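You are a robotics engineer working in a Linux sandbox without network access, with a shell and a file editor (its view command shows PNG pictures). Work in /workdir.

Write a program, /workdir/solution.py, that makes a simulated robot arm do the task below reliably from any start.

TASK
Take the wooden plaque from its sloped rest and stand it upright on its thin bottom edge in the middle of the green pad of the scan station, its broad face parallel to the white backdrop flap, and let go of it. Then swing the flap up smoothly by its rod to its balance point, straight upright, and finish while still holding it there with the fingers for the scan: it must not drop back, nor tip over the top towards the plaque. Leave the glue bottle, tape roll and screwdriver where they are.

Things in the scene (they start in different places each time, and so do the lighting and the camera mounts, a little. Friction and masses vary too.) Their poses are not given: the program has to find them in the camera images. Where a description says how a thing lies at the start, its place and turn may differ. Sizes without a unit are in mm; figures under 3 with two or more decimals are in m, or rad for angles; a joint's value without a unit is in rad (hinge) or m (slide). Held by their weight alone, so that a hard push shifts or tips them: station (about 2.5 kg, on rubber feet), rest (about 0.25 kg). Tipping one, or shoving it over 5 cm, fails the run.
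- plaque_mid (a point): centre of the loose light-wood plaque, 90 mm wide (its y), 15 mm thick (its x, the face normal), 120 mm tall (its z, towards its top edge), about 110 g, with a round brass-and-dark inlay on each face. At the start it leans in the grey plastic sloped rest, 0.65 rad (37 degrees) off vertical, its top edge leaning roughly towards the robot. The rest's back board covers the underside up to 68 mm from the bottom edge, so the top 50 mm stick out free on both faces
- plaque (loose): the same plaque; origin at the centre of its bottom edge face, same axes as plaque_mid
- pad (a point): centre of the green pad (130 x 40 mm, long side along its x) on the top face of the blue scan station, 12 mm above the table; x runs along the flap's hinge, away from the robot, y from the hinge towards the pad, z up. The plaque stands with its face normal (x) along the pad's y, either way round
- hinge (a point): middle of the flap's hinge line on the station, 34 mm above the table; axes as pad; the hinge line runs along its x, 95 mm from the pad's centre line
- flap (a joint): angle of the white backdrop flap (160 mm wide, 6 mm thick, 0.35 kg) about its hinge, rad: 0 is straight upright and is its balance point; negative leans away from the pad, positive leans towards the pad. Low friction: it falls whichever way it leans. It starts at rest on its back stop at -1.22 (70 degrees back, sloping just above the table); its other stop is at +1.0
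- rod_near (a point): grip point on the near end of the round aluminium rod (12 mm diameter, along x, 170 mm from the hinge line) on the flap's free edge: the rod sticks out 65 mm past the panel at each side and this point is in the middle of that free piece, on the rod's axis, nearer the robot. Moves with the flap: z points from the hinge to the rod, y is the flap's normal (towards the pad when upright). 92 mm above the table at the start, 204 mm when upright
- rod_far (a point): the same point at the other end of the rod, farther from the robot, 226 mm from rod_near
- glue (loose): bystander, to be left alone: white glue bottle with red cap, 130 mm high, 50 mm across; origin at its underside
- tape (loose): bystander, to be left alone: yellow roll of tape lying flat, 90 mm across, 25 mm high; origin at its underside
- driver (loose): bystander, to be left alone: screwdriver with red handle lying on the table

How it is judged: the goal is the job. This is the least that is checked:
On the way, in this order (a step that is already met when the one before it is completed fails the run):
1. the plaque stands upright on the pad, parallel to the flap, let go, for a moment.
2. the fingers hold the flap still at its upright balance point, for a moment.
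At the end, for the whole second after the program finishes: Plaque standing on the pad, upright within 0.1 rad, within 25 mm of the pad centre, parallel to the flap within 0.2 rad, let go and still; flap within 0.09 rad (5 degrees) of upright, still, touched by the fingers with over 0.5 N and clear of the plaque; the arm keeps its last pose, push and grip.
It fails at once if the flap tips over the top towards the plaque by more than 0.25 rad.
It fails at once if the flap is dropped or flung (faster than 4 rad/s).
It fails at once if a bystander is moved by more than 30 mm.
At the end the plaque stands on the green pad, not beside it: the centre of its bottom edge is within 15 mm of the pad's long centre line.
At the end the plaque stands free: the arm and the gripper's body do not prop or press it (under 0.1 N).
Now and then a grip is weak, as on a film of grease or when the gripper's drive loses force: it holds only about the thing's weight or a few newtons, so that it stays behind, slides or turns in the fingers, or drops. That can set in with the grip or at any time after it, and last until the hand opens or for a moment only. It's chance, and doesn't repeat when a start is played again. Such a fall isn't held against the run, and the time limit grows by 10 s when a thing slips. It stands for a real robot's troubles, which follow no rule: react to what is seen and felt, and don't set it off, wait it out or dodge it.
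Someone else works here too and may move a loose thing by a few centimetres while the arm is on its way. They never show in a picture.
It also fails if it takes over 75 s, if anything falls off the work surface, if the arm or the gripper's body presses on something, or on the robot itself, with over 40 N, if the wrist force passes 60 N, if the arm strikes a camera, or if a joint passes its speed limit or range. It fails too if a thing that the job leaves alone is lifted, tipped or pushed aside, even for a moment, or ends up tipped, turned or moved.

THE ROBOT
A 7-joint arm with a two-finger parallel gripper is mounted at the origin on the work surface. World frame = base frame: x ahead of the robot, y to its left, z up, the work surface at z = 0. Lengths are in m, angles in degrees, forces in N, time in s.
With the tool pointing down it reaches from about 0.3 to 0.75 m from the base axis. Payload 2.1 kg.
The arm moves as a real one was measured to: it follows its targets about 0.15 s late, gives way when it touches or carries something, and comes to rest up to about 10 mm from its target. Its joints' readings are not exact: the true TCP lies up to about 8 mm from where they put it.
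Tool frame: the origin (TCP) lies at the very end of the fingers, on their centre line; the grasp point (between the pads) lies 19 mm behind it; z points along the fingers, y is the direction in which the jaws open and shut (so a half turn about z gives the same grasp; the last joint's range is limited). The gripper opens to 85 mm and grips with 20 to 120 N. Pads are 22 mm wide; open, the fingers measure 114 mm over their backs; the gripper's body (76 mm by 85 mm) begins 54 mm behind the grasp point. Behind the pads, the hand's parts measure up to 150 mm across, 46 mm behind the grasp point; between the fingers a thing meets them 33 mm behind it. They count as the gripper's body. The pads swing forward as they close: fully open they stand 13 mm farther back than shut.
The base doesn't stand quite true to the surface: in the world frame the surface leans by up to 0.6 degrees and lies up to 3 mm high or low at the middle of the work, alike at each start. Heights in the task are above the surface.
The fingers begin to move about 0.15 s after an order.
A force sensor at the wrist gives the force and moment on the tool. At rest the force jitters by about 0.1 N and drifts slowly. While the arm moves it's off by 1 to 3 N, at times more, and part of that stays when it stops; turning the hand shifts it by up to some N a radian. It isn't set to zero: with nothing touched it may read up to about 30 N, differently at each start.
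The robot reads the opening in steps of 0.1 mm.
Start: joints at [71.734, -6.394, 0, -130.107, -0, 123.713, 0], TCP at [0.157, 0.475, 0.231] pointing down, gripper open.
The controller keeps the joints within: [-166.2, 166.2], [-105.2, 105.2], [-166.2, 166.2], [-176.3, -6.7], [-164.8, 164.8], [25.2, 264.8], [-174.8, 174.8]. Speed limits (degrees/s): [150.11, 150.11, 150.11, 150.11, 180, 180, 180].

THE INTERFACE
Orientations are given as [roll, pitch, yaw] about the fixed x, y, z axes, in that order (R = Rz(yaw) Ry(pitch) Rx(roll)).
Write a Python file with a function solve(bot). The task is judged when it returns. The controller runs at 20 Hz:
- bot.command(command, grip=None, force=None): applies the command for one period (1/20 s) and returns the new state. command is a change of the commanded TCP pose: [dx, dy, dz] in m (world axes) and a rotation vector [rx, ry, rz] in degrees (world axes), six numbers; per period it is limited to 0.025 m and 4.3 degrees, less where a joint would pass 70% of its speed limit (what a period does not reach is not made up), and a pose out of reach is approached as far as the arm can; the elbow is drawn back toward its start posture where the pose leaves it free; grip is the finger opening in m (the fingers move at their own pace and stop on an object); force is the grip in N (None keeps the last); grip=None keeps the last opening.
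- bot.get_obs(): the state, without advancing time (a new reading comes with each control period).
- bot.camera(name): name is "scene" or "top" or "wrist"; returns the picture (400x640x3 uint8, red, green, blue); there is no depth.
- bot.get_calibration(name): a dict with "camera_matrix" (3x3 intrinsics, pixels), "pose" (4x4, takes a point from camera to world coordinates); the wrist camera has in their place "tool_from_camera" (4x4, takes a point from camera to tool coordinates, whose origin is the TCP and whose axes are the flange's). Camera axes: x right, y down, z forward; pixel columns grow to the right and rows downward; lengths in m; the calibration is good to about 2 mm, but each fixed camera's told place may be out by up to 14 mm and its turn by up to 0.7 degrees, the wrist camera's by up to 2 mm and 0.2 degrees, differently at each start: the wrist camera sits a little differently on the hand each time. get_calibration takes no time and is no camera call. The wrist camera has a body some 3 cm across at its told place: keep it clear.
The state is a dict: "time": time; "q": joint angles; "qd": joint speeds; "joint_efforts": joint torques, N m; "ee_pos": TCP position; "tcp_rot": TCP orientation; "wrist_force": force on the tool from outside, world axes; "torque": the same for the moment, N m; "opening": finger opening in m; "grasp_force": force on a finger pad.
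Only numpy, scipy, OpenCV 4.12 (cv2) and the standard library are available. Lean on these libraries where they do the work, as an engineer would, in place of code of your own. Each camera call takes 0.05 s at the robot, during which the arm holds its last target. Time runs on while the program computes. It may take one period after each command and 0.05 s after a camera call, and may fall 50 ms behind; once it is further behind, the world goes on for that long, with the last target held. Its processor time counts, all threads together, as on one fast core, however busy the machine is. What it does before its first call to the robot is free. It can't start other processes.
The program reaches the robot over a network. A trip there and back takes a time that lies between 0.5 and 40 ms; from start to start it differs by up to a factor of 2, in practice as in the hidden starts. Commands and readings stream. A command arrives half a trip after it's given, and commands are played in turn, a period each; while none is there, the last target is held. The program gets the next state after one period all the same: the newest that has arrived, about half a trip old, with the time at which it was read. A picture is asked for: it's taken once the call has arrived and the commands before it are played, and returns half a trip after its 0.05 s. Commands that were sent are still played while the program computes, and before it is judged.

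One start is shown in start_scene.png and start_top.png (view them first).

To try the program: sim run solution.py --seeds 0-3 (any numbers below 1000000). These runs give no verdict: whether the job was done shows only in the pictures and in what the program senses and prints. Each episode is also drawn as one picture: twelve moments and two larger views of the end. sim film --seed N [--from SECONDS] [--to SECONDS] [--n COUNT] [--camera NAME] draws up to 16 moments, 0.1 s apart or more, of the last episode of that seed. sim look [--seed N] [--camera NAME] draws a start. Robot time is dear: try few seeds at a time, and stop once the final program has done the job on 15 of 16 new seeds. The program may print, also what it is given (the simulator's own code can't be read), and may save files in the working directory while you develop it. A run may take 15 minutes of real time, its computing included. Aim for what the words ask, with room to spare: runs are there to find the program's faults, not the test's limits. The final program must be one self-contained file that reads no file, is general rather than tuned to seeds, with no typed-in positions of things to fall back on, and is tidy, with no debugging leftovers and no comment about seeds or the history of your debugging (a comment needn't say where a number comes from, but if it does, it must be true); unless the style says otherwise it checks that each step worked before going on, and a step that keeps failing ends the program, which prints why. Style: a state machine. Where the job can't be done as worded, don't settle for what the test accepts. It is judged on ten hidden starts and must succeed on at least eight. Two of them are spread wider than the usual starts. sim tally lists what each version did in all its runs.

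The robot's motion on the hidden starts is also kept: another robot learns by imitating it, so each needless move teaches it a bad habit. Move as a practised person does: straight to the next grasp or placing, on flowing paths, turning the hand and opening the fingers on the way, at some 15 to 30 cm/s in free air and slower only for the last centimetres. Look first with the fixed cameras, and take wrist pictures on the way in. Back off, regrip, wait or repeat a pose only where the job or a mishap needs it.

View /workdir/start_scene.png

View /workdir/start_top.png

```bash
cd /workdir; ls -la; sim --help; nproc; python3 -V; python3 -c "import matplotlib; print(matplotlib.__version__)"
```

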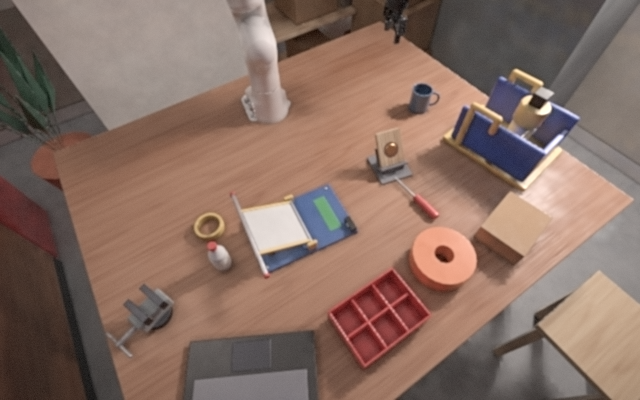

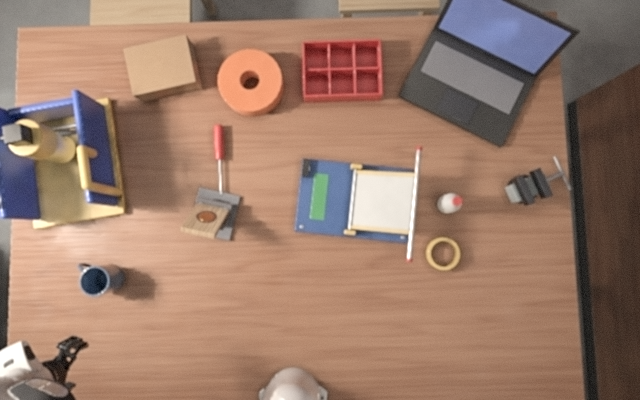

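```text
total 692
drwxr-xr-x  3 agent agent   4096 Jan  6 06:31 .
drwxr-xr-x 23 root  root    4096 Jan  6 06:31 ..
drwxr-xr-x  2 agent agent   4096 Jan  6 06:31 pics
-rw-r--r--  1 agent agent 338202 Jan  1  1970 start_scene.png
-rw-r--r--  1 agent agent 355698 Jan  1  1970 start_top.png
usage: sim [-h] {run,look,film,tally} ...

positional arguments:
  {run,look,film,tally}

options:
  -h, --help            show this help message and exit
4
Python 3.13.15
Traceback (most recent call last):
  File "<string>", line 1, in <module>
    import matplotlib; print(matplotlib.__version__)
    ^^^^^^^^^^^^^^^^^
ModuleNotFoundError: No module named 'matplotlib'
```

```bash
cd /workdir; for c in run look film tally; do sim $c --help; done; ls pics; for s in 0 1 2; do sim look --seed $s; done
```

```text
usage: sim run [-h] [--seeds SEEDS] [--film] program

positional arguments:
  program

options:
  -h, --help     show this help message and exit
  --seeds SEEDS
  --film
usage: sim look [-h] [--seed SEED] [--camera CAMERA]

options:
  -h, --help       show this help message and exit
  --seed SEED
  --camera CAMERA
usage: sim film [-h] [--seed SEED] [--from START] [--to STOP] [--n N]
                [--camera CAMERA]

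options:
  -h, --help       show this help message and exit
  --seed SEED
  --from START
  --to STOP
  --n N
  --camera CAMERA
usage: sim tally [-h] [program]

positional arguments:
  program

options:
  -h, --help  show this help message and exit
picture: /workdir/pics/look_1.png
picture: /workdir/pics/look_2.png
picture: /workdir/pics/look_3.png
```

```bash
cd /workdir; mkdir -p data; cat > cap.py <<'E'
import numpy as np, pickle, time, os
def solve(bot):
    d={}
    for n in ("scene","top","wrist"):
        d[n]=bot.camera(n); d[n+"_cal"]=bot.get_calibration(n)
    d["obs"]=bot.get_obs()
    k=len([f for f in os.listdir("data") if f.startswith("cap")])
    pickle.dump(d,open(f"data/cap{k}.pkl","wb"))
    np.set_printoptions(precision=4,suppress=True)
    print(k)
    if k<2:
        for n in ("scene","top","wrist"): print(n,d[n+"_cal"])
        print(d["obs"])
E
time sim run cap.py --seeds 0-1; ls data pics
```

View /workdir/pics/look_1.png

```text
seed 0: ran (1.5 s)
  peaks (forces smoothed over 0.04 s; joint_speed as a share of its limit): {'wrist_N': 0.03, 'joint_speed': 0.0}
  printed:
    1
    scene {'camera_matrix': array([[342.8972,   0.    , 322.5383],
           [  0.    , 342.8972, 198.4791],
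           [  0.    ,   0.    ,   1.    ]]), 'pose': array([[ 0.516 ,  0.7105, -0.4785,  1.0347],
           [ 0.8566, -0.4263,  0.2908, -0.4122],
           [ 0.0026, -0.5599, -0.8285,  0.9827],
           [ 0.    ,  0.    ,  0.    ,  1.    ]])}
    top {'camera_matrix': array([[469.7831,   0.    , 322.4027],
           [  0.    , 469.7831, 196.2639],
           [  0.    ,   0.    ,   1.    ]]), 'pose': array([[-0.013 , -0.9963,  0.085 ,  0.4316],
           [-0.9999,  0.0128, -0.003 , -0.1095],
           [ 0.0019, -0.0851, -0.9964,  1.3206],
           [ 0.    ,  0.    ,  0.    ,  1.    ]])}
    wrist {'camera_matrix': array([[297.8266,   0.    , 320.8955],
           [  0.    , 297.8266, 200.1427],
           [  0.    ,   0.    ,   1.    ]]), 'tool_from_camera': array([[ 0.0005,  0.9608,  0.2773, -0.0701],
           [-1.    ,  0.0006, -0.0006,  0.0011],
           [-0.0007, -0.2773,  0.9608, -0.1431],
           [ 0.    ,  0.    ,  0.    ,  1.    ]])}
    {'time': 0.1917, 'q': array([  71.7342,   -6.4354,    0.0023, -130.1629,    0.0019,  123.7059,
              0.0003]), 'qd': array([-0.046 ,  0.0608, -0.0302, -0.0874,  0.0132,  0.0205, -0.0262]), 'joint_efforts': array([ -0.1029, -26.6796,  -0.1672,  22.9437,   0.6478,   2.4528,
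            -0.0401]), 'ee_pos': array([0.1566, 0.4745, 0.2312]), 'tcp_rot': array([-179.9987,    0.0215,   71.7351]), 'wrist_force': array([  3.8173,   7.3347, -12.283 ]), 'torque': array([ 0.1866, -0.2353, -0.0792]), 'grasp_force': 0.0, 'opening': 0.085386}
seed 1: ran (1.48 s)
  peaks (forces smoothed over 0.04 s; joint_speed as a share of its limit): {'wrist_N': 0.03, 'joint_speed': 0.0}
  printed:
    0
    scene {'camera_matrix': array([[342.8972,   0.    , 322.5383],
           [  0.    , 342.8972, 198.4791],
           [  0.    ,   0.    ,   1.    ]]), 'pose': array([[ 0.5434,  0.6854, -0.4847,  1.0407],
           [ 0.8394, -0.4386,  0.321 , -0.4313],
           [ 0.0074, -0.5812, -0.8137,  0.9367],
           [ 0.    ,  0.    ,  0.    ,  1.    ]])}
    top {'camera_matrix': array([[469.7831,   0.    , 322.4027],
           [  0.    , 469.7831, 196.2639],
           [  0.    ,   0.    ,   1.    ]]), 'pose': array([[-0.0199, -0.9953,  0.0945,  0.4042],
           [-0.9998,  0.0205,  0.0056, -0.0959],
           [-0.0075, -0.0944, -0.9955,  1.3354],
           [ 0.    ,  0.    ,  0.    ,  1.    ]])}
    wrist {'camera_matrix': array([[297.8266,   0.    , 320.8955],
           [  0.    , 297.8266, 200.1427],
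           [  0.    ,   0.    ,   1.    ]]), 'tool_from_camera': array([[ 0.0005,  0.9608,  0.2773, -0.0701],
           [-1.    ,  0.0006, -0.0006,  0.0011],
           [-0.0007, -0.2773,  0.9608, -0.1431],
           [ 0.    ,  0.    ,  0.    ,  1.    ]])}
    {'time': 0.1833, 'q': array([  71.7353,   -6.4341,   -0.0008, -130.1634,    0.0006,  123.709 ,
             -0.0033]), 'qd': array([ 0.012 ,  0.0284,  0.0599,  0.0001, -0.0152,  0.0988,  0.0223]), 'joint_efforts': array([ -0.0926, -26.6839,  -0.1819,  22.9415,   0.6602,   2.4397,
            -0.0324]), 'ee_pos': array([0.1566, 0.4745, 0.2312]), 'tcp_rot': array([-179.9994,    0.0203,   71.7375]), 'wrist_force': array([ 1.1631, -6.8869, -3.1372]), 'torque': array([-0.0835,  0.0242, -0.0771]), 'grasp_force': 0.0, 'opening': 0.085386}
2 run
data:
cap0.pkl
cap1.pkl

pics:
look_1.png
look_2.png
look_3.png

real	0m5.157s
user	0m0.041s
sys	0m0.011s
```

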